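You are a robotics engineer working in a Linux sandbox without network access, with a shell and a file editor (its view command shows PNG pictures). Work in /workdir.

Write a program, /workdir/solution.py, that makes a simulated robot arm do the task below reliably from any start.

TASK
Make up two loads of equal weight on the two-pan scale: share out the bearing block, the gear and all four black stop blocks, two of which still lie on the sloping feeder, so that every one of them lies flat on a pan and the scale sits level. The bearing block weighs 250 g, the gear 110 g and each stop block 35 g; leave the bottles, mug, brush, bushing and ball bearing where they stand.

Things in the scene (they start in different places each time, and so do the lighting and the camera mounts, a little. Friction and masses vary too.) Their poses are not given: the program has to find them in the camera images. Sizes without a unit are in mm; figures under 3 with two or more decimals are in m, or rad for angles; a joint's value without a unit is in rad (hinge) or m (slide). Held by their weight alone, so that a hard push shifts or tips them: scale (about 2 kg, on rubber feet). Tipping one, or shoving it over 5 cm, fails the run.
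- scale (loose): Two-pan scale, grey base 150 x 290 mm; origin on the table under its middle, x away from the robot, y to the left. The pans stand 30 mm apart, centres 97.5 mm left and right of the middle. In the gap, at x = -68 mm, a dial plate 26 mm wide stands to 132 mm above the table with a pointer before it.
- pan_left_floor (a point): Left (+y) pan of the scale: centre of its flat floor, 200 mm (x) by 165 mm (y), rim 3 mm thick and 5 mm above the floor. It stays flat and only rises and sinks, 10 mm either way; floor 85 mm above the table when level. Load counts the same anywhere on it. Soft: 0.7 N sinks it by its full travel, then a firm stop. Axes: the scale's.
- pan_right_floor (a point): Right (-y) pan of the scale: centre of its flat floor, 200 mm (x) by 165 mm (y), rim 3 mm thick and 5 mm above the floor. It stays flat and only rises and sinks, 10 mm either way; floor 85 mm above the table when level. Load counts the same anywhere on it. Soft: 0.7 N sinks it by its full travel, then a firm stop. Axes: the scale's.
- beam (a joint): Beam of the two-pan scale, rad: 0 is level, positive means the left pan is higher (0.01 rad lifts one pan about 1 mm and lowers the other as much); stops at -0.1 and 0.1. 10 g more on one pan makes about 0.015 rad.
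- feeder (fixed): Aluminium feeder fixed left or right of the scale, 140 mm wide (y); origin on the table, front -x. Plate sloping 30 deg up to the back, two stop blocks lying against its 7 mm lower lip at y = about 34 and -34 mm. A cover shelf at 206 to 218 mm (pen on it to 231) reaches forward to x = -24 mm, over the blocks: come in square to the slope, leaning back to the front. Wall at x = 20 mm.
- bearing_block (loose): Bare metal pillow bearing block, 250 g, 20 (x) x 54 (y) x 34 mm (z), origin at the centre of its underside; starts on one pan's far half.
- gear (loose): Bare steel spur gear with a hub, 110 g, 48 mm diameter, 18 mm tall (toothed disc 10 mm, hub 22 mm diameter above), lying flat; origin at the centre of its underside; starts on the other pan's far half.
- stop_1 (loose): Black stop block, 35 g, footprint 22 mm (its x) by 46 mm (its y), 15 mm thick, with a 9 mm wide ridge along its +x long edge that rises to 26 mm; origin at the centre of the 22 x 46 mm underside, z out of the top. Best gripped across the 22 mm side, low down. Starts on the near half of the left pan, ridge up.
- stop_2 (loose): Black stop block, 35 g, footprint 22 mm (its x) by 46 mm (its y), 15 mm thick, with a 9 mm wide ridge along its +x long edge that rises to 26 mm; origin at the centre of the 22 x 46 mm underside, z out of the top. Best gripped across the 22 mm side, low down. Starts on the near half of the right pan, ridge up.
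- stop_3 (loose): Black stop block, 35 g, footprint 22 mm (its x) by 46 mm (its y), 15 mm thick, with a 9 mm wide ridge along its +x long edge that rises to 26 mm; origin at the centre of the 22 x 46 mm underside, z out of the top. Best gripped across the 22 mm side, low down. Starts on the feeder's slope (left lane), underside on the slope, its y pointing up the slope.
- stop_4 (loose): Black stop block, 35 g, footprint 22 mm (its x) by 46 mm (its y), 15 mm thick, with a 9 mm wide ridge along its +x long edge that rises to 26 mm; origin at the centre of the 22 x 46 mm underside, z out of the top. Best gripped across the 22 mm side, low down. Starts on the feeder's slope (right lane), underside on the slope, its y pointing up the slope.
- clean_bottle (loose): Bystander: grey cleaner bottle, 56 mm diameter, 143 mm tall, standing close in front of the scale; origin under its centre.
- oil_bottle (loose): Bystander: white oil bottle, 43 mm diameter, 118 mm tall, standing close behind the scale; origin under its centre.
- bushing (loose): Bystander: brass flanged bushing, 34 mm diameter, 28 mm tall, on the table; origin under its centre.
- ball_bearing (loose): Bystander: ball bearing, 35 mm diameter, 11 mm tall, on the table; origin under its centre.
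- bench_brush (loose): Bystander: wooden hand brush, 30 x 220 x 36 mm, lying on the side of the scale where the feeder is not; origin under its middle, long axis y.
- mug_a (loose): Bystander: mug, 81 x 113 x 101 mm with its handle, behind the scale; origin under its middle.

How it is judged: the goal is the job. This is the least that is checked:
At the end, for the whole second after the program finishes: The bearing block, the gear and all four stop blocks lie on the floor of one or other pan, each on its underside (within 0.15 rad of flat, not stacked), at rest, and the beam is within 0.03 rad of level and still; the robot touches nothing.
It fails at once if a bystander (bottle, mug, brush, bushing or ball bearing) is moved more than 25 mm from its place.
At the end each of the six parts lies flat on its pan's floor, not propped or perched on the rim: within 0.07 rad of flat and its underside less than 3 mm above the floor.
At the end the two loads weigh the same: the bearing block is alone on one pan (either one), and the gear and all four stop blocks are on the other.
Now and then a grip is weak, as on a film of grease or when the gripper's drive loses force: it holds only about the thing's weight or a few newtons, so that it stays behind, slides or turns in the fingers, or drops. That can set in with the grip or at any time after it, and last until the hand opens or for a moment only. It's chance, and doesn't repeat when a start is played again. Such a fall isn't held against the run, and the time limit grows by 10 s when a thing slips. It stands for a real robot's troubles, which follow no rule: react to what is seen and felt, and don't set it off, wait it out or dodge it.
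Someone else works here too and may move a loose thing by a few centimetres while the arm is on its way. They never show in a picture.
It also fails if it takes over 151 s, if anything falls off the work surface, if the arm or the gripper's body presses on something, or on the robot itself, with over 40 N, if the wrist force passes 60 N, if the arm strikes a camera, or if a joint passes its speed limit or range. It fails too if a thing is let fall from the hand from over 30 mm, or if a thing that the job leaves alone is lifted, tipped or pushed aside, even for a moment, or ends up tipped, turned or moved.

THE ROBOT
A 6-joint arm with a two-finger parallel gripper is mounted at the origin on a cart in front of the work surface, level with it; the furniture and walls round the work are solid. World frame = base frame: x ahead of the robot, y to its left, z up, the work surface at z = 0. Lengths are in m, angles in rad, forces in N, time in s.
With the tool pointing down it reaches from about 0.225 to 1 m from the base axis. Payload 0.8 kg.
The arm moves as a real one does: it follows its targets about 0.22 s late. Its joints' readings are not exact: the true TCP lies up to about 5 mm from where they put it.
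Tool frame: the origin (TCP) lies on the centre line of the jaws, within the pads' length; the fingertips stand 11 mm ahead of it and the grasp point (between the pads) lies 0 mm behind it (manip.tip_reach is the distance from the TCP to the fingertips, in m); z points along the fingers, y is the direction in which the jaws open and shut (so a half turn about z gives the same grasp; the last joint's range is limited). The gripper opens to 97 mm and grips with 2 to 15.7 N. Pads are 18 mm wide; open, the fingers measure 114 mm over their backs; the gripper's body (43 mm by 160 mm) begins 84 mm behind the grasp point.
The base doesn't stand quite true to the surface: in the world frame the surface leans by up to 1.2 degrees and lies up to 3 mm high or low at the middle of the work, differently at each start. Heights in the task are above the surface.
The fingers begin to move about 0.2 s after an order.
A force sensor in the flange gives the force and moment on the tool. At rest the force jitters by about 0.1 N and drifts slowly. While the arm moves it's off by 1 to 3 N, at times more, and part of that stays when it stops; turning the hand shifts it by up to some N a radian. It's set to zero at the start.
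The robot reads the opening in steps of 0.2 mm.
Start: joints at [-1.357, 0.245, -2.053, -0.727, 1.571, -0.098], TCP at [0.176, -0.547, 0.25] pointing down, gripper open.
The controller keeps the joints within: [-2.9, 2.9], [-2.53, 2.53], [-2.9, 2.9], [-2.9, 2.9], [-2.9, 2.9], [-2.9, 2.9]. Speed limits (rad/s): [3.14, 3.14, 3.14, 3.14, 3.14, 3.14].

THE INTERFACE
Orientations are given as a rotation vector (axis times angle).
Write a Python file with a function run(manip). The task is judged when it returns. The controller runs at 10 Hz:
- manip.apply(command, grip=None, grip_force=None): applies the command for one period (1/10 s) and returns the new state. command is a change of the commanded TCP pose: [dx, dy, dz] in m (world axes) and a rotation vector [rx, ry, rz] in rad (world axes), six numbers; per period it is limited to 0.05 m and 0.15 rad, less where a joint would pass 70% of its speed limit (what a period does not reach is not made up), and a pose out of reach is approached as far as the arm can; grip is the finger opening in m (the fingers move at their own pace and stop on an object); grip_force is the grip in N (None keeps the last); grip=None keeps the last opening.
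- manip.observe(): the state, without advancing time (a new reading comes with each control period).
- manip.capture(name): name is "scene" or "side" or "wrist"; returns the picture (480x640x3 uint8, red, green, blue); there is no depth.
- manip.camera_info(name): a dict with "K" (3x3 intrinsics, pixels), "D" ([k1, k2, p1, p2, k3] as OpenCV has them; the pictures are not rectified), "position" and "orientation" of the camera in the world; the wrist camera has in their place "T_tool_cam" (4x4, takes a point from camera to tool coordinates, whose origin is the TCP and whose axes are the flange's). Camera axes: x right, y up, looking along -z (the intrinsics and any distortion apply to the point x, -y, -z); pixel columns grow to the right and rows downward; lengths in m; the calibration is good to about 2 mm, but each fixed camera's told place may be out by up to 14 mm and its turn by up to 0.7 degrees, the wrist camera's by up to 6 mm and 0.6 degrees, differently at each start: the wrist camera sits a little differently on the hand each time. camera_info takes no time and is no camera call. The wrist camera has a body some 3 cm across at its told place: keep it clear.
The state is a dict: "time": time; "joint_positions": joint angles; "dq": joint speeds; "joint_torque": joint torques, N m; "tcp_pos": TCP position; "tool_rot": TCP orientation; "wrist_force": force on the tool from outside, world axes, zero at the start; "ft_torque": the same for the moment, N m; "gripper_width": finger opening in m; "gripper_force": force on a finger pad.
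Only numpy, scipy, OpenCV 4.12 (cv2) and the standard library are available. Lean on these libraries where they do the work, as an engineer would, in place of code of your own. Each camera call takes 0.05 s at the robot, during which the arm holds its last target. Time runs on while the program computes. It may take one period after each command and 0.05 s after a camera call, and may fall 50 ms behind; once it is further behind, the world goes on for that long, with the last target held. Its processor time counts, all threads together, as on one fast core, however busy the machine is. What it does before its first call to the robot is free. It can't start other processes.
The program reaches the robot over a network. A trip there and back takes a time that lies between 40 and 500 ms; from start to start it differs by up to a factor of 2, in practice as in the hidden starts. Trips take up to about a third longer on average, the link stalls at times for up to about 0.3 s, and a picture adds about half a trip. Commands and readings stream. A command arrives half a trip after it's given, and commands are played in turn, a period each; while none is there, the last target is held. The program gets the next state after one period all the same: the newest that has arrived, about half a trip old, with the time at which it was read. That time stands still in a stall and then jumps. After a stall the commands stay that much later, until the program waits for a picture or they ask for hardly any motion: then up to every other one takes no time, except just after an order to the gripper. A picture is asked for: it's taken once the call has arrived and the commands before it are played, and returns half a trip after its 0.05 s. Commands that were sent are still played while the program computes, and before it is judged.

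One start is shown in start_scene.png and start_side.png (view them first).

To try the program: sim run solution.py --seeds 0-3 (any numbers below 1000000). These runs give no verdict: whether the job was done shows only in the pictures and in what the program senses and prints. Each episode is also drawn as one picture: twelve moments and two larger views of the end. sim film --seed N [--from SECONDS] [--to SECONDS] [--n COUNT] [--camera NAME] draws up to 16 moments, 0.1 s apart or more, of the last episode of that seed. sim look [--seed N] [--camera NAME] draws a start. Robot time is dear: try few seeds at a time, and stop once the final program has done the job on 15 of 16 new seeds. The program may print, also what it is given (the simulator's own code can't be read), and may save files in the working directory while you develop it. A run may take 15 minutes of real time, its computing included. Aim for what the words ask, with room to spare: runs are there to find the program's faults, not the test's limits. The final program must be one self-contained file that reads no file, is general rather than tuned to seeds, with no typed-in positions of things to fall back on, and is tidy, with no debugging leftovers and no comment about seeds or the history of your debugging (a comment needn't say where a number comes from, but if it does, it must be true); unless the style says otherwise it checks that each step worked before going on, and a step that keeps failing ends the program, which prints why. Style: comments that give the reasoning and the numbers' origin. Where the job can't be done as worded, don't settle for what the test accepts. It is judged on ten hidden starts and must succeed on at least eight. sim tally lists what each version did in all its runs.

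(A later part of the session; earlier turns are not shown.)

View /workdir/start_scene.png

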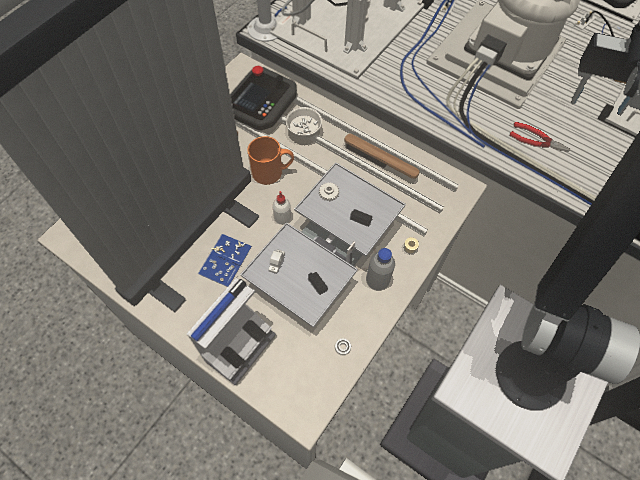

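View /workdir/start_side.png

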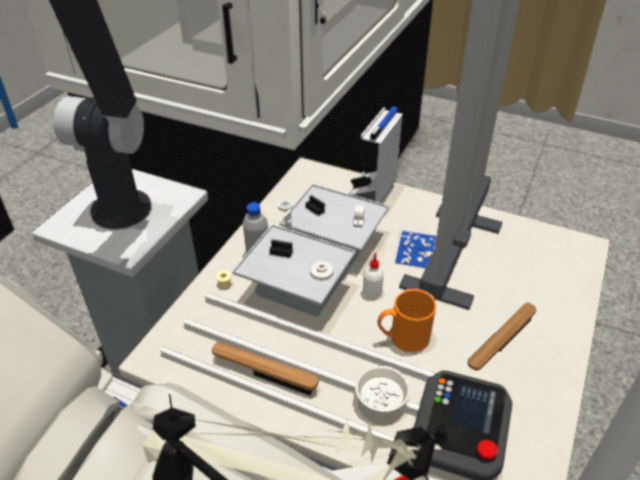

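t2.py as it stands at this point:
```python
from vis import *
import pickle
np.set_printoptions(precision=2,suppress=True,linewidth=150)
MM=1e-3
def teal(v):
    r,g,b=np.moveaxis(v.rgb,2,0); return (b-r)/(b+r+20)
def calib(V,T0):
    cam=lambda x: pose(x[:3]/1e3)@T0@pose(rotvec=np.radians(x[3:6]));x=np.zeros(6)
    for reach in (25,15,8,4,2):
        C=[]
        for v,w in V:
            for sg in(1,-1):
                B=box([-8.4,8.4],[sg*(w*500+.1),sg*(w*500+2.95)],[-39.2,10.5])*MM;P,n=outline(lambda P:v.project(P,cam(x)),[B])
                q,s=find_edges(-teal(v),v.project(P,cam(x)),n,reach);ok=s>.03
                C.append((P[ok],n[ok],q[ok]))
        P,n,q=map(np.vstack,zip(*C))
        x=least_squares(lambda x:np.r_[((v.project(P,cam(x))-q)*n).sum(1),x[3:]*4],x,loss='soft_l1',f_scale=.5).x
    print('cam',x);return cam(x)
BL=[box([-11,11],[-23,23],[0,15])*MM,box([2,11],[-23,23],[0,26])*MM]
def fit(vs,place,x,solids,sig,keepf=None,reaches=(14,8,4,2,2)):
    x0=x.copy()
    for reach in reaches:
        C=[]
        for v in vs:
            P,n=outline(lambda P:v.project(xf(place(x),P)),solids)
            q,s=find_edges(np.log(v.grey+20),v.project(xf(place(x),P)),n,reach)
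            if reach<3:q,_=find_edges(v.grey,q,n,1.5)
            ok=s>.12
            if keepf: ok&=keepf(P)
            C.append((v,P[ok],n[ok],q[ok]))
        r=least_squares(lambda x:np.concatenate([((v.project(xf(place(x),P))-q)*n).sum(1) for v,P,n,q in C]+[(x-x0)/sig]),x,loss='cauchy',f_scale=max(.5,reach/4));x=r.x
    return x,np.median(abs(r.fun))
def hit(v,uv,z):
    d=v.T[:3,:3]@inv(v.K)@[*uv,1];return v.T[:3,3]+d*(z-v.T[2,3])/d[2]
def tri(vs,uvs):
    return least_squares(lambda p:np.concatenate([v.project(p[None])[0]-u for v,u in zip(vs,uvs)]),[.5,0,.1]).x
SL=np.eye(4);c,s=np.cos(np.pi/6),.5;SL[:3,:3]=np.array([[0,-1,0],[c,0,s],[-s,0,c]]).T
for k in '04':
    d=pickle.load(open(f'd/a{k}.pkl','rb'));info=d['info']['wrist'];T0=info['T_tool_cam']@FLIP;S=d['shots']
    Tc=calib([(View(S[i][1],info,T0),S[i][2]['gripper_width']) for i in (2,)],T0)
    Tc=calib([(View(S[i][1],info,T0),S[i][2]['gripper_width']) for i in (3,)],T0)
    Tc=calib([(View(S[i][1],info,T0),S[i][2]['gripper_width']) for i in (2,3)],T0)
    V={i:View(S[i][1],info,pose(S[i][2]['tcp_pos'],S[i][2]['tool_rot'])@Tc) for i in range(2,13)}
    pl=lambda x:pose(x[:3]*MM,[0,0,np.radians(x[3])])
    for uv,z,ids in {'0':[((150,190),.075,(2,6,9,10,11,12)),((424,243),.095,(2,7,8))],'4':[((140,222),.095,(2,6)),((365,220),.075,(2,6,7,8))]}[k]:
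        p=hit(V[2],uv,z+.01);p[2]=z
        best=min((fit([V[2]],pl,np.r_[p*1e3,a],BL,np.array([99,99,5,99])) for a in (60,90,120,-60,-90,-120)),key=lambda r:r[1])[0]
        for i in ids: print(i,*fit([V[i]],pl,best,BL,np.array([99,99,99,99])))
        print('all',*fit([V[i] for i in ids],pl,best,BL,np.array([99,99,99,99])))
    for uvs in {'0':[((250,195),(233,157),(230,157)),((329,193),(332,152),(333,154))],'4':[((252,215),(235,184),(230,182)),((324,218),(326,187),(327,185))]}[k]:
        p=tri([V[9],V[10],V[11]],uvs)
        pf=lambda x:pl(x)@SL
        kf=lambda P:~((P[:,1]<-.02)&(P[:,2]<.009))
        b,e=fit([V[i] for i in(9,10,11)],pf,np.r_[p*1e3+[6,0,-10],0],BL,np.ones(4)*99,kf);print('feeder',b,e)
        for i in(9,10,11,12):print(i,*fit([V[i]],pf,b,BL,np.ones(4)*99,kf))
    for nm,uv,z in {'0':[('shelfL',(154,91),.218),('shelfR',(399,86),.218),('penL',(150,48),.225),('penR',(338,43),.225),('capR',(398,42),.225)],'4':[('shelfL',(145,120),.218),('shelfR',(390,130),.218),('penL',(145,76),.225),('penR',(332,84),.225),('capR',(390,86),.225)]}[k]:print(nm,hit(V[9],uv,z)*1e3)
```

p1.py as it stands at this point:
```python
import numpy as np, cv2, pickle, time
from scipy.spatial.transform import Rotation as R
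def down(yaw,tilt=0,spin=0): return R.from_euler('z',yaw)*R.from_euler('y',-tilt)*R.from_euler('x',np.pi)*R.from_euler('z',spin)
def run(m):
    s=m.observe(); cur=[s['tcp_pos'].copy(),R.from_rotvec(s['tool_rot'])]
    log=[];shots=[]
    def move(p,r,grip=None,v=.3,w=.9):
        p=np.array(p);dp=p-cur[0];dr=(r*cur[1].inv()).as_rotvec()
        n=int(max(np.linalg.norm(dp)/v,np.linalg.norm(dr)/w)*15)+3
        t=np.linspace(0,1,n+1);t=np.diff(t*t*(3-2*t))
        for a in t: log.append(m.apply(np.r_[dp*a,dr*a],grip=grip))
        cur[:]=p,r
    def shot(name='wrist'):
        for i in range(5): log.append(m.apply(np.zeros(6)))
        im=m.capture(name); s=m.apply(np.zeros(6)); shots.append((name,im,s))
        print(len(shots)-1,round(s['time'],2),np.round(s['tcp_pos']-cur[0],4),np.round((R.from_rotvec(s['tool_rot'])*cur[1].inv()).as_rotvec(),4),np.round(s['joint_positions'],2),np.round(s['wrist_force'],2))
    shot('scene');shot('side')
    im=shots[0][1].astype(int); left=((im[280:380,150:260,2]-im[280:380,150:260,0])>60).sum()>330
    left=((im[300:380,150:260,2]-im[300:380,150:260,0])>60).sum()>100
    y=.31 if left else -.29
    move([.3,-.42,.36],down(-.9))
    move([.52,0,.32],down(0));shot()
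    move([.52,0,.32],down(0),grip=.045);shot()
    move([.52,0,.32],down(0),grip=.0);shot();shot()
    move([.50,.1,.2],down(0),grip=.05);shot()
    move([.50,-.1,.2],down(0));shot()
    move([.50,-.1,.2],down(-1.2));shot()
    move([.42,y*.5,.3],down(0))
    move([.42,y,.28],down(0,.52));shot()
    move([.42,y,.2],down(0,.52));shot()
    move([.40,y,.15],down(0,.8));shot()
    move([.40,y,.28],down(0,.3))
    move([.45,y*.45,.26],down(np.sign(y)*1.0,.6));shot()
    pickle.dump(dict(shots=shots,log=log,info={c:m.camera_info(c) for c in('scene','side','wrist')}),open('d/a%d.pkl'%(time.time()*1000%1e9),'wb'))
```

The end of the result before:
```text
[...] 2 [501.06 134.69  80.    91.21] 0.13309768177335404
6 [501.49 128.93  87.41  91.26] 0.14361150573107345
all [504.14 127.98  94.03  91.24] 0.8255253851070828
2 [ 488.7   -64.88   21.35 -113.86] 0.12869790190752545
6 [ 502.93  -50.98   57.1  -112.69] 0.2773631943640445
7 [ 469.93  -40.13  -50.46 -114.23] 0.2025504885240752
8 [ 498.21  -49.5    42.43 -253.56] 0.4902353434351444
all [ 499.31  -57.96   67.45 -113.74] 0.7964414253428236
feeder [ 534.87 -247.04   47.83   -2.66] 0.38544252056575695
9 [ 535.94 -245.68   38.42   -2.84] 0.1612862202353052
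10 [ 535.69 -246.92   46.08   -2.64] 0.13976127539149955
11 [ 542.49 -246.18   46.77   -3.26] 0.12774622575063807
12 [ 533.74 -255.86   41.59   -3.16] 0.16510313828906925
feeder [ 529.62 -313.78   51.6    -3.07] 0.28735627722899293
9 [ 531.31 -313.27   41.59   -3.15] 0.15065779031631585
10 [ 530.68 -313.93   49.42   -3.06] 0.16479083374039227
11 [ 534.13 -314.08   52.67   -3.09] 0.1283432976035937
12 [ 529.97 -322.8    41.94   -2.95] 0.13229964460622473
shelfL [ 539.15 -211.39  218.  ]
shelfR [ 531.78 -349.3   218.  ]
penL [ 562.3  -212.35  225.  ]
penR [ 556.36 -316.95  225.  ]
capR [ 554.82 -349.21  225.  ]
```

```bash
cd /workdir; cat > t3.py <<'E'
exec(open('t2.py').read().split("for k in '04'")[0])
def half(im,q,n):
    t=np.arange(-3.5,3.51,.25);p=sample(im,q[:,None]+t[None,:,None]*n[:,None]);lo=p[:,:3].mean(1);hi=p[:,-3:].mean(1)
    return q+n*((.5-((p-lo[:,None])/(hi-lo+1e-6)[:,None]).mean(1))*7.25)[:,None]
ims=[]
for k in '04':
    d=pickle.load(open(f'd/a{k}.pkl','rb'));info=d['info']['wrist'];T0=info['T_tool_cam']@FLIP;S=d['shots']
    Tc=calib([(View(S[i][1],info,T0),S[i][2]['gripper_width']) for i in (2,3)],T0)
    V={i:View(S[i][1],info,pose(S[i][2]['tcp_pos'],S[i][2]['tool_rot'])@Tc) for i in range(2,13)}
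    pl=lambda x:pose(x[:3]*MM,[0,0,np.radians(x[3])])
    for x,ids in {'0':[([532,122,76,94],(2,6,9,10,12)),([488,-107,95,84.5],(2,7,8))],'4':[([504,128,95,91],(2,6)),([499,-58,72,-114],(2,6,7,8))]}[k]:
      for fl in (0,180):
        vs=[V[i] for i in ids];x1,e=fit(vs,pl,np.array(x,float)+[0,0,0,fl],BL,np.ones(4)*99);print(x1,e)
        if fl==0 or e<eb: xb,eb=x1,e
      for v,i in zip(vs,ids):
        x1,e=fit([v],pl,xb,BL,np.array([99,99,.01,99]))
        P,n=outline(lambda P:v.project(xf(pl(x1),P)),BL,1.5);u=v.project(xf(pl(x1),P));q,s=find_edges(v.grey,u,n,2)
        print(i,x1,[round(float(np.median(((half(v.grey**g,q,n)-u)*n).sum(1))),2) for g in(1,2.2)],np.median(((q-u)*n).sum(1)))
        if i in(6,7,10):
            c=u.mean(0).astype(int)-60;c=np.clip(c,0,[520,360]);im=cv2.resize(((v.rgb[c[1]:c[1]+120,c[0]:c[0]+120,::-1]/255)**.6*255).astype('u1'),None,fx=5,fy=5,interpolation=cv2.INTER_CUBIC)
            for a in (u-c)*5+2: cv2.circle(im,a.round().astype(int),1,(0,0,255),-1)
            ims.append(im)
cv2.imwrite('m.png',np.vstack([np.hstack(ims[:3]),np.hstack(ims[3:6])]))
E
python3 t3.py
```

View /workdir/m.png

```text
cam [ 3.94 -2.64  3.35 -0.05  0.39  0.52]
[532.71 121.74  77.69  93.98] 1.1406198763065234
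[532.76 122.11  82.04 274.  ] 0.5570038726940276
2 [533.84 122.19  82.04 274.08] [0.68, 1.39] 0.15916094108644965
6 [532.64 122.08  82.04 273.97] [0.83, 1.08] 0.2980904284392738
9 [530.23 123.85  82.04 256.15] [-0.43, 0.01] -0.4844613836470464
10 [531.63 122.    82.04 274.02] [0.09, 0.63] -0.00637174103455947
12 [533.36 122.32  82.04 273.09] [-0.25, 0.35] -0.2747681861846014
[ 488.71 -107.11   93.43   84.58] 0.5859755992811057
[ 488.88 -106.57   97.28  264.58] 0.5536729851060068
2 [ 488.53 -106.29   97.28  265.29] [-0.05, 0.44] -0.09845579347208742
7 [ 489.82 -106.92   97.28  265.45] [-0.37, 0.09] -0.3690988134456874
8 [ 488.88 -106.48   97.28  264.3 ] [0.32, 0.74] 0.12906114433581517
cam [-0.37  0.04 -2.83 -0.04  0.01  0.52]
[504.14 127.98  94.03  91.24] 0.8257335323772486
[506.79 125.64 110.62 271.26] 0.4375006753892402
2 [507.23 123.45 110.62 272.02] [0.39, 0.88] 0.15113543308955385
6 [506.68 125.67 110.62 271.26] [0.45, 0.8] 0.20706913057475973
[ 500.24  -59.16   80.36 -114.36] 0.44371838605786307
[500.41 -59.36  77.44  65.49] 0.7200591635206859
2 [ 500.8   -57.8    80.36 -106.8 ] [-0.55, -0.25] -0.8271309817239735
6 [ 499.62  -59.09   80.36 -113.37] [0.14, 0.46] 0.021096825325361838
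7 [ 501.47  -59.66   80.36 -114.75] [0.4, 0.7] 0.205402700878344
8 [ 500.67  -59.41   80.36 -114.25] [0.29, 0.67] 0.014426018709053095
```

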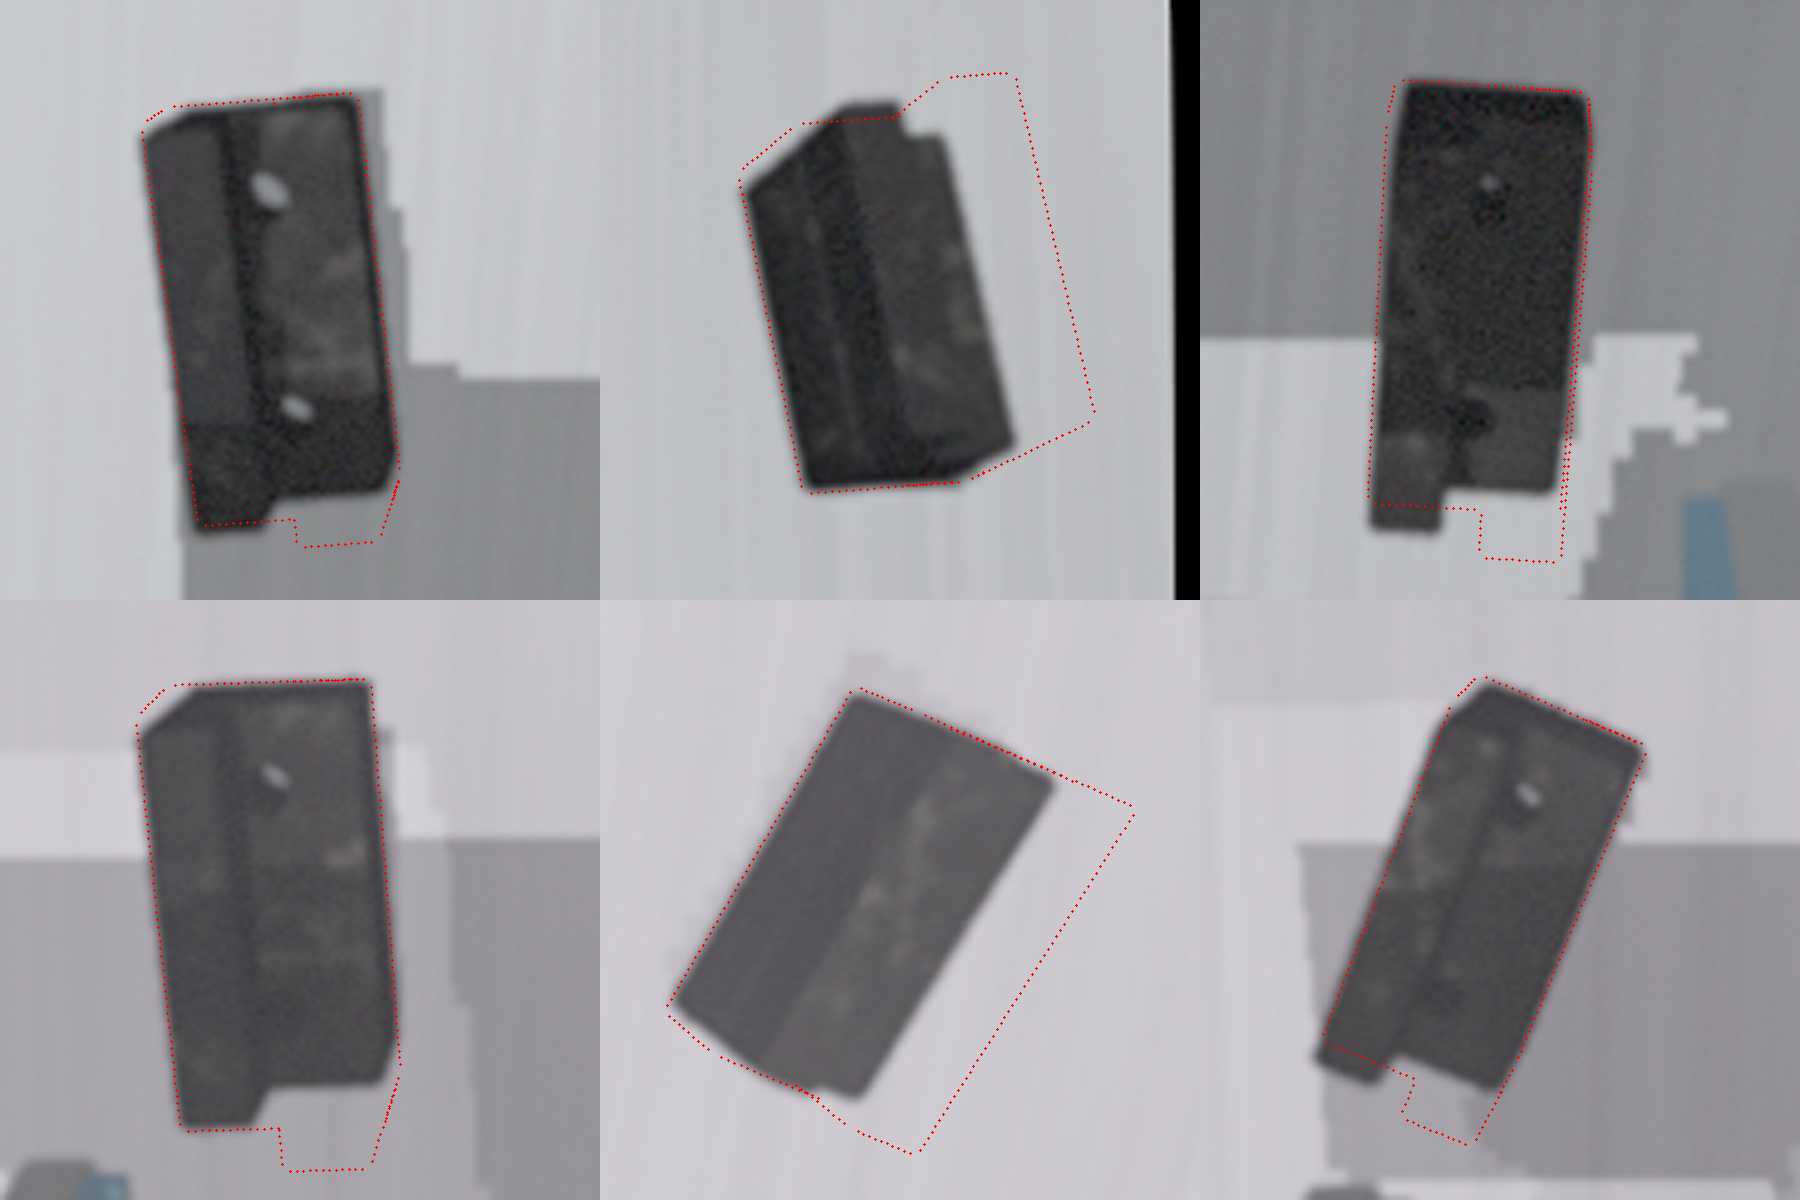

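```bash
cd /workdir; sed -i 's/for fl in (0,180):/for fl in (0,):/' t3.py; sed -i 's/fit(\[v\],pl,xb,BL,np.array(\[99,99,.01,99\]))/fit([v],pl,np.r_[xb[:2],x[2],xb[3]],BL,np.array([99,99,.01,99]),reaches=(8,4,2,2));print("  free",fit([v],pl,x1,BL,np.ones(4)*99,reaches=(3,2,2)))/' t3.py; python3 t3.py
```

View /workdir/m.png

```text
cam [ 3.94 -2.64  3.35 -0.05  0.39  0.52]
[532.71 121.74  77.69  93.98] 1.1406198763065234
  free (array([530.54, 129.64,  59.17,  94.1 ]), np.float64(0.2558158687989928))
2 [533.15 122.45  76.    94.08] [-0.03, 0.42] -0.09767858484102342
  free (array([530.6 , 123.45,  67.7 ,  93.14]), np.float64(0.2446082642224132))
6 [531.79 121.81  76.    92.61] [-0.39, -0.04] -0.5724718500502066
  free (array([537.06, 110.04,  54.52,  94.39]), np.float64(0.22371738348861042))
9 [531.7  119.44  76.    94.02] [-0.22, 0.28] -0.4582367723259888
  free (array([537.82, 110.62,  61.92,  94.42]), np.float64(0.3193002310520424))
10 [533.13 118.51  76.    94.09] [-0.39, 0.14] -0.5012926780652135
  free (array([535.41, 122.07,  68.62,  93.97]), np.float64(0.15088008374689932))
12 [534.07 121.98  76.    94.07] [-0.0, 0.5] -0.11758692409287051
[ 488.71 -107.11   93.43   84.58] 0.5859755992811057
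  free (array([ 482.73, -111.08,   75.4 ,   84.74]), np.float64(0.17729945359914934))
2 [ 488.09 -106.76   95.     85.04] [-0.13, 0.35] -0.2656079197354882
  free (array([ 486.66, -106.89,   86.87,   84.43]), np.float64(0.2639034169780985))
7 [ 489.14 -107.28   95.     84.25] [-0.36, 0.04] -0.4465797291538426
  free (array([ 488.31, -102.68,   82.9 ,   84.44]), np.float64(0.25065550515141466))
8 [ 489.13 -106.96   95.     88.21] [-0.76, -0.39] -0.7438375422589802
cam [-0.37  0.04 -2.83 -0.04  0.01  0.52]
[504.14 127.98  94.03  91.24] 0.8257335323772486
  free (array([501.06, 134.69,  80.  ,  91.21]), np.float64(0.13228410155132342))
2 [504.19 128.35  95.    89.37] [-0.45, 0.1] -0.5310230449231981
  free (array([501.5 , 128.93,  87.41,  91.26]), np.float64(0.14299419964328583))
6 [503.26 127.26  95.    90.37] [-0.34, 0.06] -0.5592107653274395
[ 500.24  -59.16   80.36 -114.36] 0.44371838605786307
  free (array([ 488.74,  -64.84,   21.55, -113.87]), np.float64(0.13559991801133814))
2 [ 499.27  -58.6    72.   -107.87] [-0.38, -0.09] -0.5682201397949269
  free (array([ 502.1 ,  -53.32,   75.27, -113.34]), np.float64(0.17791059138542026))
6 [ 501.25  -55.37   72.   -113.33] [0.09, 0.44] 0.04437971499755655
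  free (array([ 503.38,  -60.97,   88.45, -114.67]), np.float64(0.18046383986614237))
7 [ 499.44  -58.45   72.   -114.59] [0.28, 0.6] 0.16417484022496656
  free (array([ 500.92,  -53.77,   66.  , -114.36]), np.float64(0.17330213388602608))
8 [ 500.85  -56.09   72.   -114.29] [0.23, 0.6] 0.0180845034718156
```

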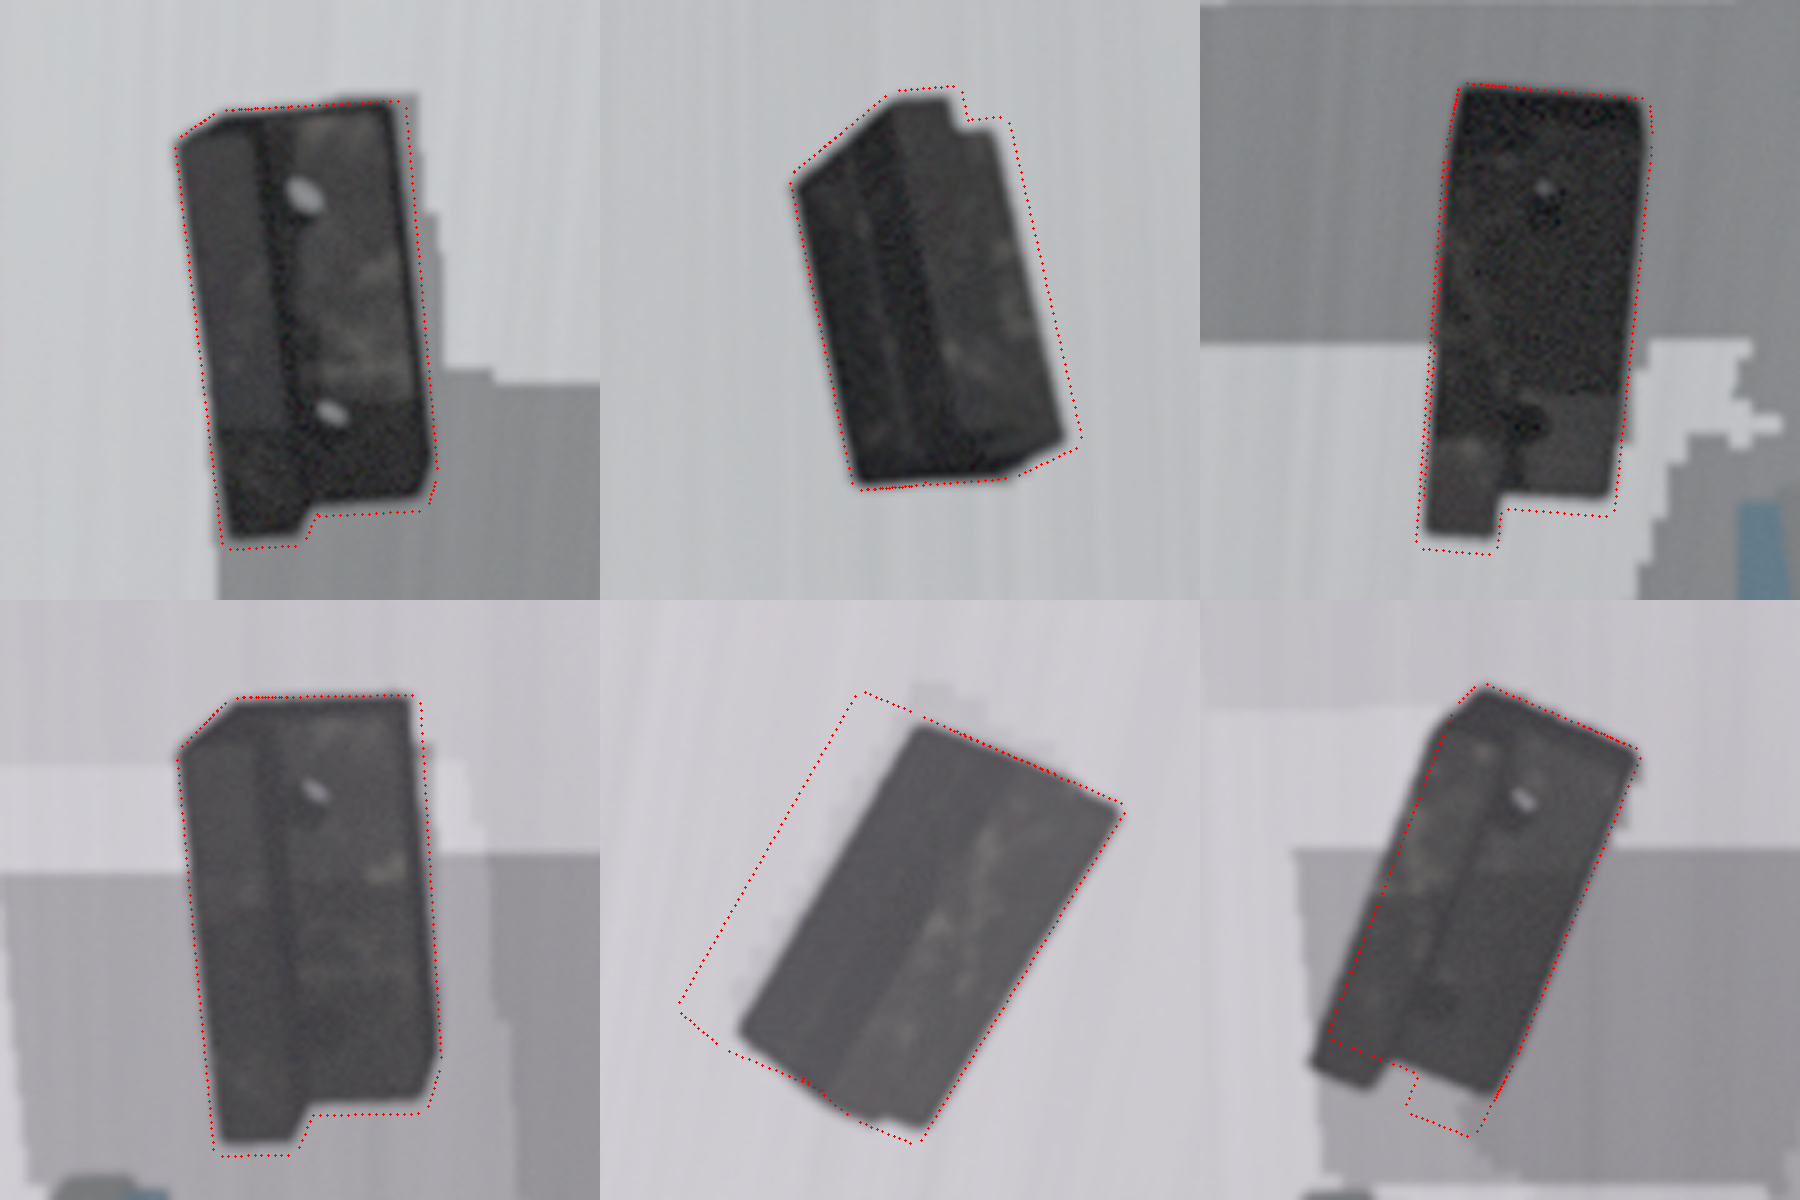

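```bash
cd /workdir; cat > t4.py <<'E'
exec(open('t2.py').read().split("for k in '04'")[0])
def fit2(vs,place,x,sig,gam,keepf=None):
    x0=x.copy()
    for reach in (8,4,3,2,2):
        C=[]
        for v in vs:
            P,n=outline(lambda P:v.project(xf(place(x),P)),BL)
            q,s=find_edges(np.log(v.grey+20),v.project(xf(place(x),P)),n,reach)
            q,_=find_edges(v.grey**gam,q+n*.5,n,2)
            ok=s>.12
            if keepf: ok&=keepf(P)
            C.append((v,P[ok],n[ok],q[ok]))
        r=least_squares(lambda x:np.concatenate([((v.project(xf(place(x),P))-q)*n).sum(1)-x[4] for v,P,n,q in C]+[(x-x0)/sig]),x,loss='soft_l1',f_scale=.5);x=r.x
    return x,round(np.median(abs(r.fun)),2)
for k in '04':
    d=pickle.load(open(f'd/a{k}.pkl','rb'));info=d['info']['wrist'];T0=info['T_tool_cam']@FLIP;S=d['shots']
    Tc=calib([(View(S[i][1],info,T0),S[i][2]['gripper_width']) for i in (2,3)],T0)
    V={i:View(S[i][1],info,pose(S[i][2]['tcp_pos'],S[i][2]['tool_rot'])@Tc) for i in range(2,13)}
    pl=lambda x:pose(x[:3]*MM,[0,0,np.radians(x[3])])
    for x,ids in {'0':[([532,122,76,94,0],(2,6,9,10,12)),([488,-107,95,84.5,0],(2,7,8))],'4':[([504,128,95,91,0],(2,6)),([501,-56,75,66,0],(2,6,7,8))]}[k]:
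      x=np.array(x,float)
      for g in (1,2.2):
        xa,e=fit2([V[i] for i in ids],pl,x,np.ones(5)*99,g);print('gamma',g,xa,e)
        for i in ids: print('   ',i,*fit2([V[i]],pl,xa,np.array([99,99,.01,99,99]),g),*fit2([V[i]],pl,xa,np.ones(5)*99,g))
E
python3 t4.py
```

```text
cam [ 3.94 -2.64  3.35 -0.05  0.39  0.52]
gamma 1 [532.86 121.82  78.93  93.72   1.05] 0.71
    2 [534.36 122.12  78.93  94.14   1.21] 0.19 [533.51 123.8   74.54  94.02   0.93] 0.16
    6 [532.96 121.67  78.93  93.5    1.37] 0.26 [531.82 122.57  73.35  93.46   0.68] 0.2
    9 [529.87 121.85  78.93  93.76   1.42] 0.17 [531.95 118.46  71.78  93.88   0.99] 0.16
    10 [531.29 121.28  78.93  94.07   1.75] 0.18 [531.4  121.11  78.65  94.12   1.73] 0.17
    12 [533.12 122.17  78.93  93.99   0.56] 0.25 [536.52 121.96  63.57  94.03  -0.37] 0.14
gamma 2.2 [532.87 121.77  78.83  93.51   0.45] 0.8
    2 [534.37 121.88  78.83  94.21   0.44] 0.21 [531.51 127.57  63.83  94.13  -0.49] 0.19
    6 [532.95 121.71  78.83  93.34   0.79] 0.22 [531.79 122.58  73.33  93.22   0.09] 0.25
    9 [529.9  121.87  78.83  94.03   0.86] 0.19 [530.65 120.55  76.17  93.9    0.68] 0.15
    10 [531.3  121.28  78.83  94.05   1.11] 0.13 [531.32 121.26  78.79  94.06   1.1 ] 0.12
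    12 [533.14 122.06  78.83  94.01  -0.2 ] 0.27 [537.26 121.79  60.08  94.02  -1.33] 0.15
gamma 1 [ 489.24 -106.67   93.83   84.34    1.04] 0.47
    2 [ 488.74 -106.36   93.83   85.1     1.01] 0.17 [ 485.5  -108.91   83.8    84.72    0.42] 0.14
    7 [ 489.46 -107.17   93.83   84.52    0.7 ] 0.38 [ 486.44 -106.88   86.16   84.45   -0.16] 0.27
    8 [ 489.22 -106.42   93.83   84.38    1.25] 0.18 [ 489.69 -107.88   98.06   84.43    1.86] 0.14
gamma 2.2 [ 489.25 -106.72   93.76   84.29    0.47] 0.48
    2 [ 488.74 -106.41   93.76   84.92    0.45] 0.11 [ 486.67 -108.01   87.34   84.97    0.06] 0.1
    7 [ 489.45 -107.21   93.76   84.61    0.19] 0.3 [ 486.8  -106.95   87.13   84.57   -0.59] 0.27
    8 [ 489.25 -106.44   93.76   84.41    0.71] 0.2 [ 489.66 -107.75   97.51   84.38    1.22] 0.17
cam [-0.37  0.04 -2.83 -0.04  0.01  0.52]
gamma 1 [505.81 126.43  99.89  91.14   1.41] 0.39
    2 [506.35 126.46  99.89  91.18   1.34] 0.27 [500.72 135.31  78.54  91.32  -0.1 ] 0.12
    6 [505.39 126.43  99.89  91.12   1.61] 0.37 [501.4  128.98  87.15  91.21  -0.04] 0.16
gamma 2.2 [505.75 126.44  99.61  91.19   0.8 ] 0.49
    2 [506.35 126.47  99.61  91.36   0.69] 0.32 [499.57 137.03  74.12  91.5   -1.04] 0.14
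    6 [505.33 126.45  99.61  91.18   1.08] 0.42 [501.64 128.78  87.86  91.29  -0.54] 0.19
gamma 1 [500.86 -59.48  78.48  65.97   1.06] 0.59
    2 [500.82 -58.92  78.48  66.29   0.77] 0.18 [498.69 -59.87  69.96  66.15   0.37] 0.14
    6 [500.15 -59.34  78.48  66.52   1.44] 0.15 [501.66 -56.77  83.21  66.57   1.99] 0.09
    7 [501.55 -60.02  78.48  65.44   0.83] 0.44 [498.56 -57.76  68.67  65.46  -0.2 ] 0.17
    8 [501.21 -59.54  78.48  65.46   1.14] 0.2 [500.84 -54.9   68.96  65.47   0.  ] 0.12
gamma 2.2 [500.86 -59.49  78.4   65.97   0.55] 0.59
    2 [500.92 -58.89  78.4   66.38   0.32] 0.17 [498.71 -59.83  69.96  66.28  -0.08] 0.15
    6 [500.08 -59.36  78.4   66.39   1.  ] 0.13 [501.45 -57.01  82.71  66.49   1.47] 0.1
    7 [501.52 -60.03  78.4   65.4    0.31] 0.39 [498.45 -57.62  68.09  65.17  -0.83] 0.17
    8 [501.18 -59.56  78.4   65.49   0.62] 0.23 [500.77 -54.15  67.25  65.49  -0.71] 0.13
```

```bash
cd /workdir; python3 - <<'E'
s=open('p1.py').read()
a=s.index("    shot('scene');shot('side')");b=s.index("    pickle.dump")
s=s[:a]+'''    move([.3,-.42,.36],down(-.9))
    move([.54,0,.32],down(0),grip=.045);shot()
    B=np.array([.5328,.1218,.078])
    move(B+[0,0,.1],down(0))
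    for yaw,tilt,h in((0,0,.05),(0,.5,.05),(-.8,.3,.055),(-1.57,0,.05),(-1.57,.5,.055),(-2.2,0,.05)):
        r=down(yaw,tilt);move(B+[0,0,h+.012]-r.apply([.02,0,0])*[1,1,0],r);shot()
    move([.48,.12,.15],down(0),grip=0);move([.48,.12,.096],down(0));shot()
    f0=log[-1]['wrist_force'][2]
    for i in range(90):
        s=m.apply([0,0,-.0002,0,0,0]);cur[0]=cur[0]+[0,0,-.0002];f=s['wrist_force'][2]-f0
        if i%5==0 or f>.6:print(i,round(cur[0][2],4),round(s['tcp_pos'][2],4),round(f,2))
        if f>3:break
    for i in range(8):
        s=m.apply(np.zeros(6));print(round(cur[0][2],4),round(s['tcp_pos'][2],4),round(s['wrist_force'][2]-f0,2))
    move([.48,.12,.15],down(0))
    move(B+[0,0,.06],down(.07),grip=.045);shot()
    move(B+[0,0,.016],down(.07));shot()
    for i in range(16):
        s=m.apply(np.zeros(6),grip=0,grip_force=12);print(s['time'],s['gripper_width'],s['gripper_force'])
    shot()
    move(B+[0,0,.04],down(.07));shot()
    move(B+[0,0,.016],down(.07));move(B+[0,0,.016],down(.07),grip=.045);shot()
'''+s[b:].replace('d/a%d','d/b%d')
open('p2.py','w').write(s)
E
sim run p2.py --seeds 0; mv d/b*.pkl d/b0.pkl;python3 -c "
import cv2,numpy as np,pickle
d=pickle.load(open(f'd/b0.pkl','rb'))
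im=[cv2.resize(((d['shots'][i][1][140:460,130:450,::-1]/255)**.6*255).astype('u1'),(480,480),interpolation=cv2.INTER_CUBIC) for i in range(1,13)]
cv2.imwrite(f'm.png',np.vstack([np.hstack(im[i:i+4]) for i in (0,4,8)]))
"
```

View /workdir/m.png

```text
seed 0: ran (47.0 s)
  peaks (forces smoothed over 0.04 s; joint_speed as a share of its limit): {'wrist_N': 17.65, 'joint_speed': 0.38}
  printed:
    0 5.24 [ 0.0001 -0.0005  0.0008] [-0.0002 -0.002  -0.0006] [-0.11  0.08 -2.04 -0.55  1.57 -0.11] [-9.3  -4.28 -0.2 ]
    1 8.25 [ 0.0002 -0.0004  0.001 ] [-0.0001 -0.0024 -0.    ] [ 0.13  0.38 -2.27 -1.08  1.57  0.13] [-8.4  -4.13  0.61]
    2 10.86 [ 0.0001 -0.0005  0.0009] [ 0.0002 -0.0022 -0.0008] [ 0.15  0.59 -2.48 -1.99  1.5   0.13] [-7.35 -3.7  -3.16]
    3 13.82 [-0.     -0.0005  0.0006] [-0.0017 -0.001   0.    ] [ 0.24  0.43 -2.32 -1.33  1.31  1.02] [-3.56 -0.51 -2.43]
    4 16.88 [ 0.0003 -0.0005  0.002 ] [-0.0017 -0.0021 -0.0001] [ 0.16  0.41 -2.21 -1.05  1.57  1.73] [ 2.05 -0.09 -0.45]
    5 19.46 [ 0.0001 -0.0005  0.0008] [-0.002   0.0002 -0.0001] [ 0.32  0.44 -2.12 -0.82  1.1   1.93] [ 2.37 -2.13 -3.59]
    6 22.69 [ 0.0001 -0.0005  0.0008] [-0.0015  0.0014 -0.    ] [ 0.15  0.43 -2.18 -1.03  1.57  2.35] [ 5.56 -3.95 -0.07]
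    7 28.42 [ 0.0003 -0.0005  0.0012] [-0.0002 -0.0029 -0.    ] [ 0.13  0.46 -2.37 -1.26  1.57  0.13] [-8.93 -3.59  0.55]
    0 0.0958 0.0972 0.45
    5 0.0948 0.0967 0.26
    10 0.0938 0.096 -0.61
    15 0.0928 0.0953 0.07
    20 0.0918 0.0942 0.05
    22 0.0914 0.0939 0.62
    25 0.0908 0.0933 0.57
    30 0.0898 0.0922 -0.02
    35 0.0888 0.0912 0.64
    40 0.0878 0.0903 1.83
    41 0.0876 0.0902 3.04
    0.0876 0.0901 5.24
    0.0876 0.09 7.07
    0.0876 0.09 8.08
    0.0876 0.09 9.86
    0.0876 0.0898 11.74
    0.0876 0.0898 13.18
    0.0876 0.0897 14.01
    0.0876 0.0897 14.91
    8 36.07 [ 0.     -0.0005  0.0008] [-0.0003 -0.0021  0.    ] [ 0.12  0.41 -2.22 -1.06  1.57  0.05] [-9.24 -4.4   0.2 ]
    9 38.08 [ 0.0001 -0.0005  0.0008] [-0.0003 -0.0022 -0.    ] [ 0.12  0.51 -2.24 -1.18  1.57  0.05] [-9.13 -4.46  0.41]
    38.175 0.045024 0.0
    38.275 0.045024 0.0
    38.325 0.045024 0.0
    38.425 0.045024 0.0
    38.5833 0.045024 0.0
    38.6833 0.045024 0.0
    38.7833 0.0448 0.0
    38.8083 0.043232 0.0
    38.9583 0.024191999999999998 0.0
    39.0667 0.021952 11.999579777686904
    39.1667 0.021952 11.999636709226706
    39.2917 0.021952 11.999723676137819
    39.3917 0.021952 11.99976439430884
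    39.4667 0.021952 11.999705101607105
    39.5667 0.021952 11.999803774499469
    39.625 0.021952 11.999681760994463
    10 41.13 [ 0.0001 -0.0004  0.0008] [ 0.0002 -0.002  -0.    ] [ 0.12  0.51 -2.24 -1.18  1.57  0.05] [-8.76 -4.12  0.33]
    11 42.99 [ 0.     -0.0004  0.0007] [ 0.0002 -0.0018  0.    ] [ 0.12  0.46 -2.23 -1.12  1.57  0.05] [-8.79 -4.03 -0.69]
    12 45.11 [ 0.0001 -0.0005  0.0008] [-0.0002 -0.0021 -0.    ] [ 0.12  0.51 -2.24 -1.18  1.57  0.05] [-9.04 -4.28 -0.01]
seed 0 drawn, picture: /workdir/pics/film_4_0.png
1 run
```

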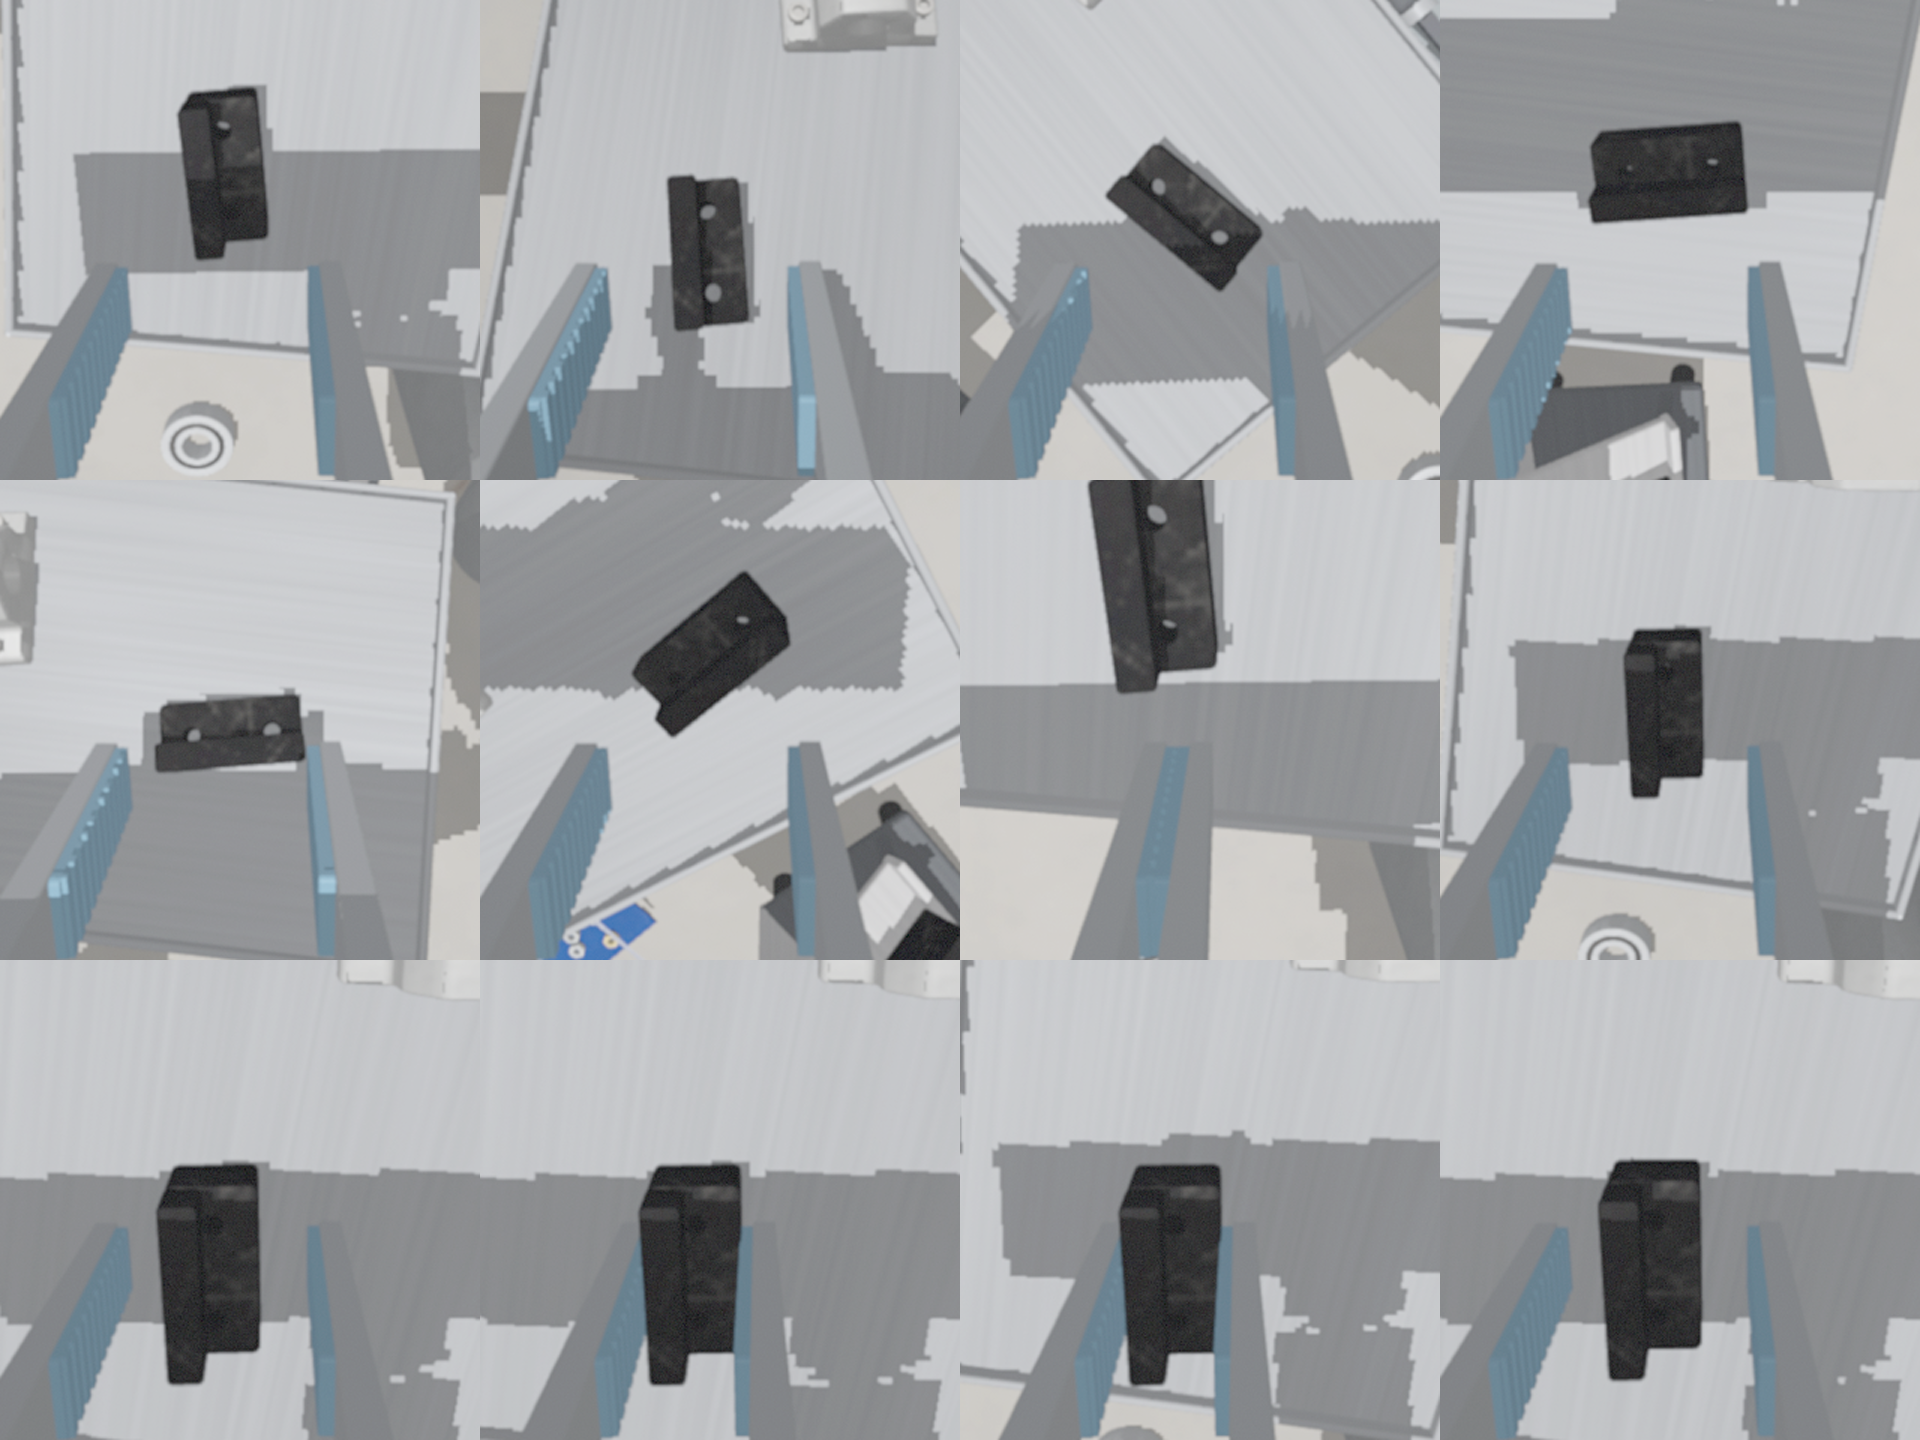

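```bash
cd /workdir; cat > t5.py <<'E'
exec(open('t2.py').read().split("for k in '04'")[0])
def model(c):
    # c: top end chamfer(ridge), top end chamfer(step), step outer chamfer, ridge outer, ridge inner, bottom chamfer, vertical corner, half-length, half-width
    L,W=23+c[7],11+c[8];out=[]
    for x0,x1,h,ce,ca,cb in((-W,W,15,c[1],c[2],c[3]),(2,W,26,c[0],c[4],c[3])):
        P=[]
        for s in(1,-1):
            P+=[(x0+ca,s*(L-ce),h),(x1-cb,s*(L-ce),h),(x0+c[5],s*(L-c[5]),0),(x1-c[5],s*(L-c[5]),0)]
            for x,d,cc in((x0,1,ca),(x1,-1,cb)):
                P+=[(x,s*(L-c[6]),h-cc),(x+d*c[6],s*L,h-ce),(x,s*(L-c[6]),c[5]),(x+d*c[6],s*L,c[5])]
        out.append(np.array(P)*MM)
    return out
d=pickle.load(open(f'd/b0.pkl','rb'));info=d['info']['wrist'];T0=info['T_tool_cam']@FLIP;S=d['shots']
Tc=calib([(View(S[i][1],info,T0),S[i][2]['gripper_width']) for i in (0,1,4,8)],T0)
V={i:View(S[i][1],info,pose(S[i][2]['tcp_pos'],S[i][2]['tool_rot'])@Tc) for i in range(13)}
pl=lambda x:pose(x[:3]*MM,[0,0,np.radians(x[3])])
ids=[0,1,2,3,4,5,6,7,8,9]
def corr(v,T,c):
    so=model(c);uvs=[v.project(xf(T,s)).astype('f4') for s in so];idx=[cv2.convexHull(u,returnPoints=False)[:,0] for u in uvs];o=[]
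    allP=np.vstack(so);off=0
    for k in range(2):
        u,h=uvs[k],idx[k]
        for a,b in zip(h,np.roll(h,-1)):
            dd=u[b]-u[a];L=np.hypot(*dd)
            if L<5:continue
            n=np.array([dd[1],-dd[0]])/L
            for t in np.linspace(2/L,1-2/L,int(L/3)):
                q=u[a]+t*dd+n
                if cv2.pointPolygonTest(uvs[1-k][idx[1-k]],(float(q[0]),float(q[1])),False)<0:o.append((a+off,b+off,t,*n))
        off+=len(u)
    o=np.array(o);return o[:,0].astype(int),o[:,1].astype(int),o[:,2:3],o[:,3:]
for gam in(1,2.2):
  x=np.r_[532.8,121.8,79.3,94,0.5,np.ones(7)*.7,0,0,np.zeros(2*len(ids))]
  TT=lambda x,j:pl(x[:4]+np.r_[x[14+2*j:16+2*j],0,0])
  for reach in(8,4,3,2,2,2):
    C=[]
    for j,i in enumerate(ids):
        v=V[i];a,b,t,n=corr(v,TT(x,j),np.r_[np.maximum(x[5:12],.05),x[12:14]]);A=np.vstack(model(x[5:14]));u=v.project(xf(TT(x,j),A[a]+t*(A[b]-A[a])))
        q,s=find_edges(np.log(v.grey+20),u,n,reach);q,_=find_edges(v.grey**gam,q+.5*n,n,2);C.append((j,v,a,b,t,n,q))
    def res(x):
        A=np.vstack(model(x[5:14]))
        return np.concatenate([((v.project(xf(TT(x,j),A[a]+t*(A[b]-A[a])))-q)*n).sum(1)-x[4] for j,v,a,b,t,n,q in C]+[x[14:]*.3,(x[5:12]-.7)*.3,x[12:14]*2,[(x[2]-79.3)*10]])
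    r=least_squares(res,x,loss='soft_l1',f_scale=.4);x=r.x
  print(gam,x[:5],x[5:14],x[14:],np.median(abs(r.fun)))
  BL=model(np.r_[np.maximum(x[5:12],.05),x[12:14]])
  exec(open('t4.py').read().split('\n',1)[1].split("for k in '04'")[0])
  for i in ids: print(i,*fit2([V[i]],pl,x[:5],np.array([99,99,99,99,.001]),gam))
# kinematics
L=sum([pickle.load(open(f'd/{k}.pkl','rb'))['log'] for k in('a0','a4','b0')],[])[::6]
Q=np.array([s['joint_positions'] for s in L]);P=np.array([s['tcp_pos'] for s in L]);RR=Rotation.from_rotvec([s['tool_rot'] for s in L])
for sg in itertools.product((1,-1),repeat=3):
    pitch=Q[:,1:4]@sg;print(sg,np.std(pitch[abs(Q[:,4]-1.57)<.005]-np.arctan2(-RR.as_matrix()[:,2,2],(RR.as_matrix()[:,0,2]*np.cos(Q[:,0])+RR.as_matrix()[:,1,2]*np.sin(Q[:,0])))[abs(Q[:,4]-1.57)<.005]))
E
python3 t5.py
```

```text
cam [ 3.49 -2.29  2.76  0.17  0.26  0.57]
1 [533.6  121.65  79.29  93.82  -0.2 ] [ 1.97  2.39 -0.11  2.57 -0.09  0.49  1.31 -0.34 -0.38] [ 1.52  1.6  -0.38  0.01  0.33  0.27  0.59 -0.27 -0.76 -0.4  -0.53 -1.06 -1.28 -0.01 -0.18 -0.45  0.92  0.43 -0.    0.2 ] 0.17418146950469438
0 [533.95 125.18  74.19  93.92  -0.2 ] 0.15
1 [533.03 121.72  78.74  93.78  -0.2 ] 0.16
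2 [533.91 121.88  80.02  93.89  -0.2 ] 0.16
3 [534.2  121.24  80.41  93.8   -0.2 ] 0.08
4 [532.83 121.15  79.62  93.74  -0.2 ] 0.14
5 [532.96 120.63  80.81  94.02  -0.2 ] 0.22
6 [532.31 121.65  79.27  93.71  -0.2 ] 0.11
7 [533.33 121.26  78.89  93.83  -0.2 ] 0.14
8 [534.34 122.1   78.94  93.91  -0.2 ] 0.13
9 [533.78 121.81  79.66  93.8   -0.2 ] 0.17
2.2 [533.62 121.62  79.29  93.86  -0.82] [ 1.7   2.14 -0.09  2.39 -0.06  0.38  1.22 -0.42 -0.45] [ 1.63  1.36 -0.36  0.01  0.34  0.3   0.57 -0.24 -0.8  -0.41 -0.6  -1.06 -1.34 -0.   -0.13 -0.44  0.94  0.44  0.    0.21] 0.16204947245425977
0 [534.21 124.64  75.16  93.96  -0.82] 0.24
1 [533.07 121.7   78.72  93.78  -0.82] 0.13
2 [533.91 121.87  79.92  93.93  -0.82] 0.15
3 [534.2  121.25  80.21  93.74  -0.82] 0.09
4 [532.8  121.16  79.45  93.75  -0.82] 0.09
5 [532.93 120.61  80.67  94.11  -0.82] 0.27
6 [532.28 121.62  79.3   93.74  -0.82] 0.1
7 [533.42 121.24  78.94  93.87  -0.82] 0.13
8 [534.47 122.06  79.19  93.91  -0.82] 0.13
9 [533.7  121.82  79.5   93.9   -0.82] 0.15
(1, 1, 1) 0.19683642453168035
(1, 1, -1) 0.33467836824977193
(1, -1, 1) 2.2820381030831164e-16
(1, -1, -1) 0.4605674851776724
(-1, 1, 1) 0.4620764330114392
(-1, 1, -1) 0.008012096143511135
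(-1, -1, 1) 0.3367215829336026
(-1, -1, -1) 0.19694761842764225
```

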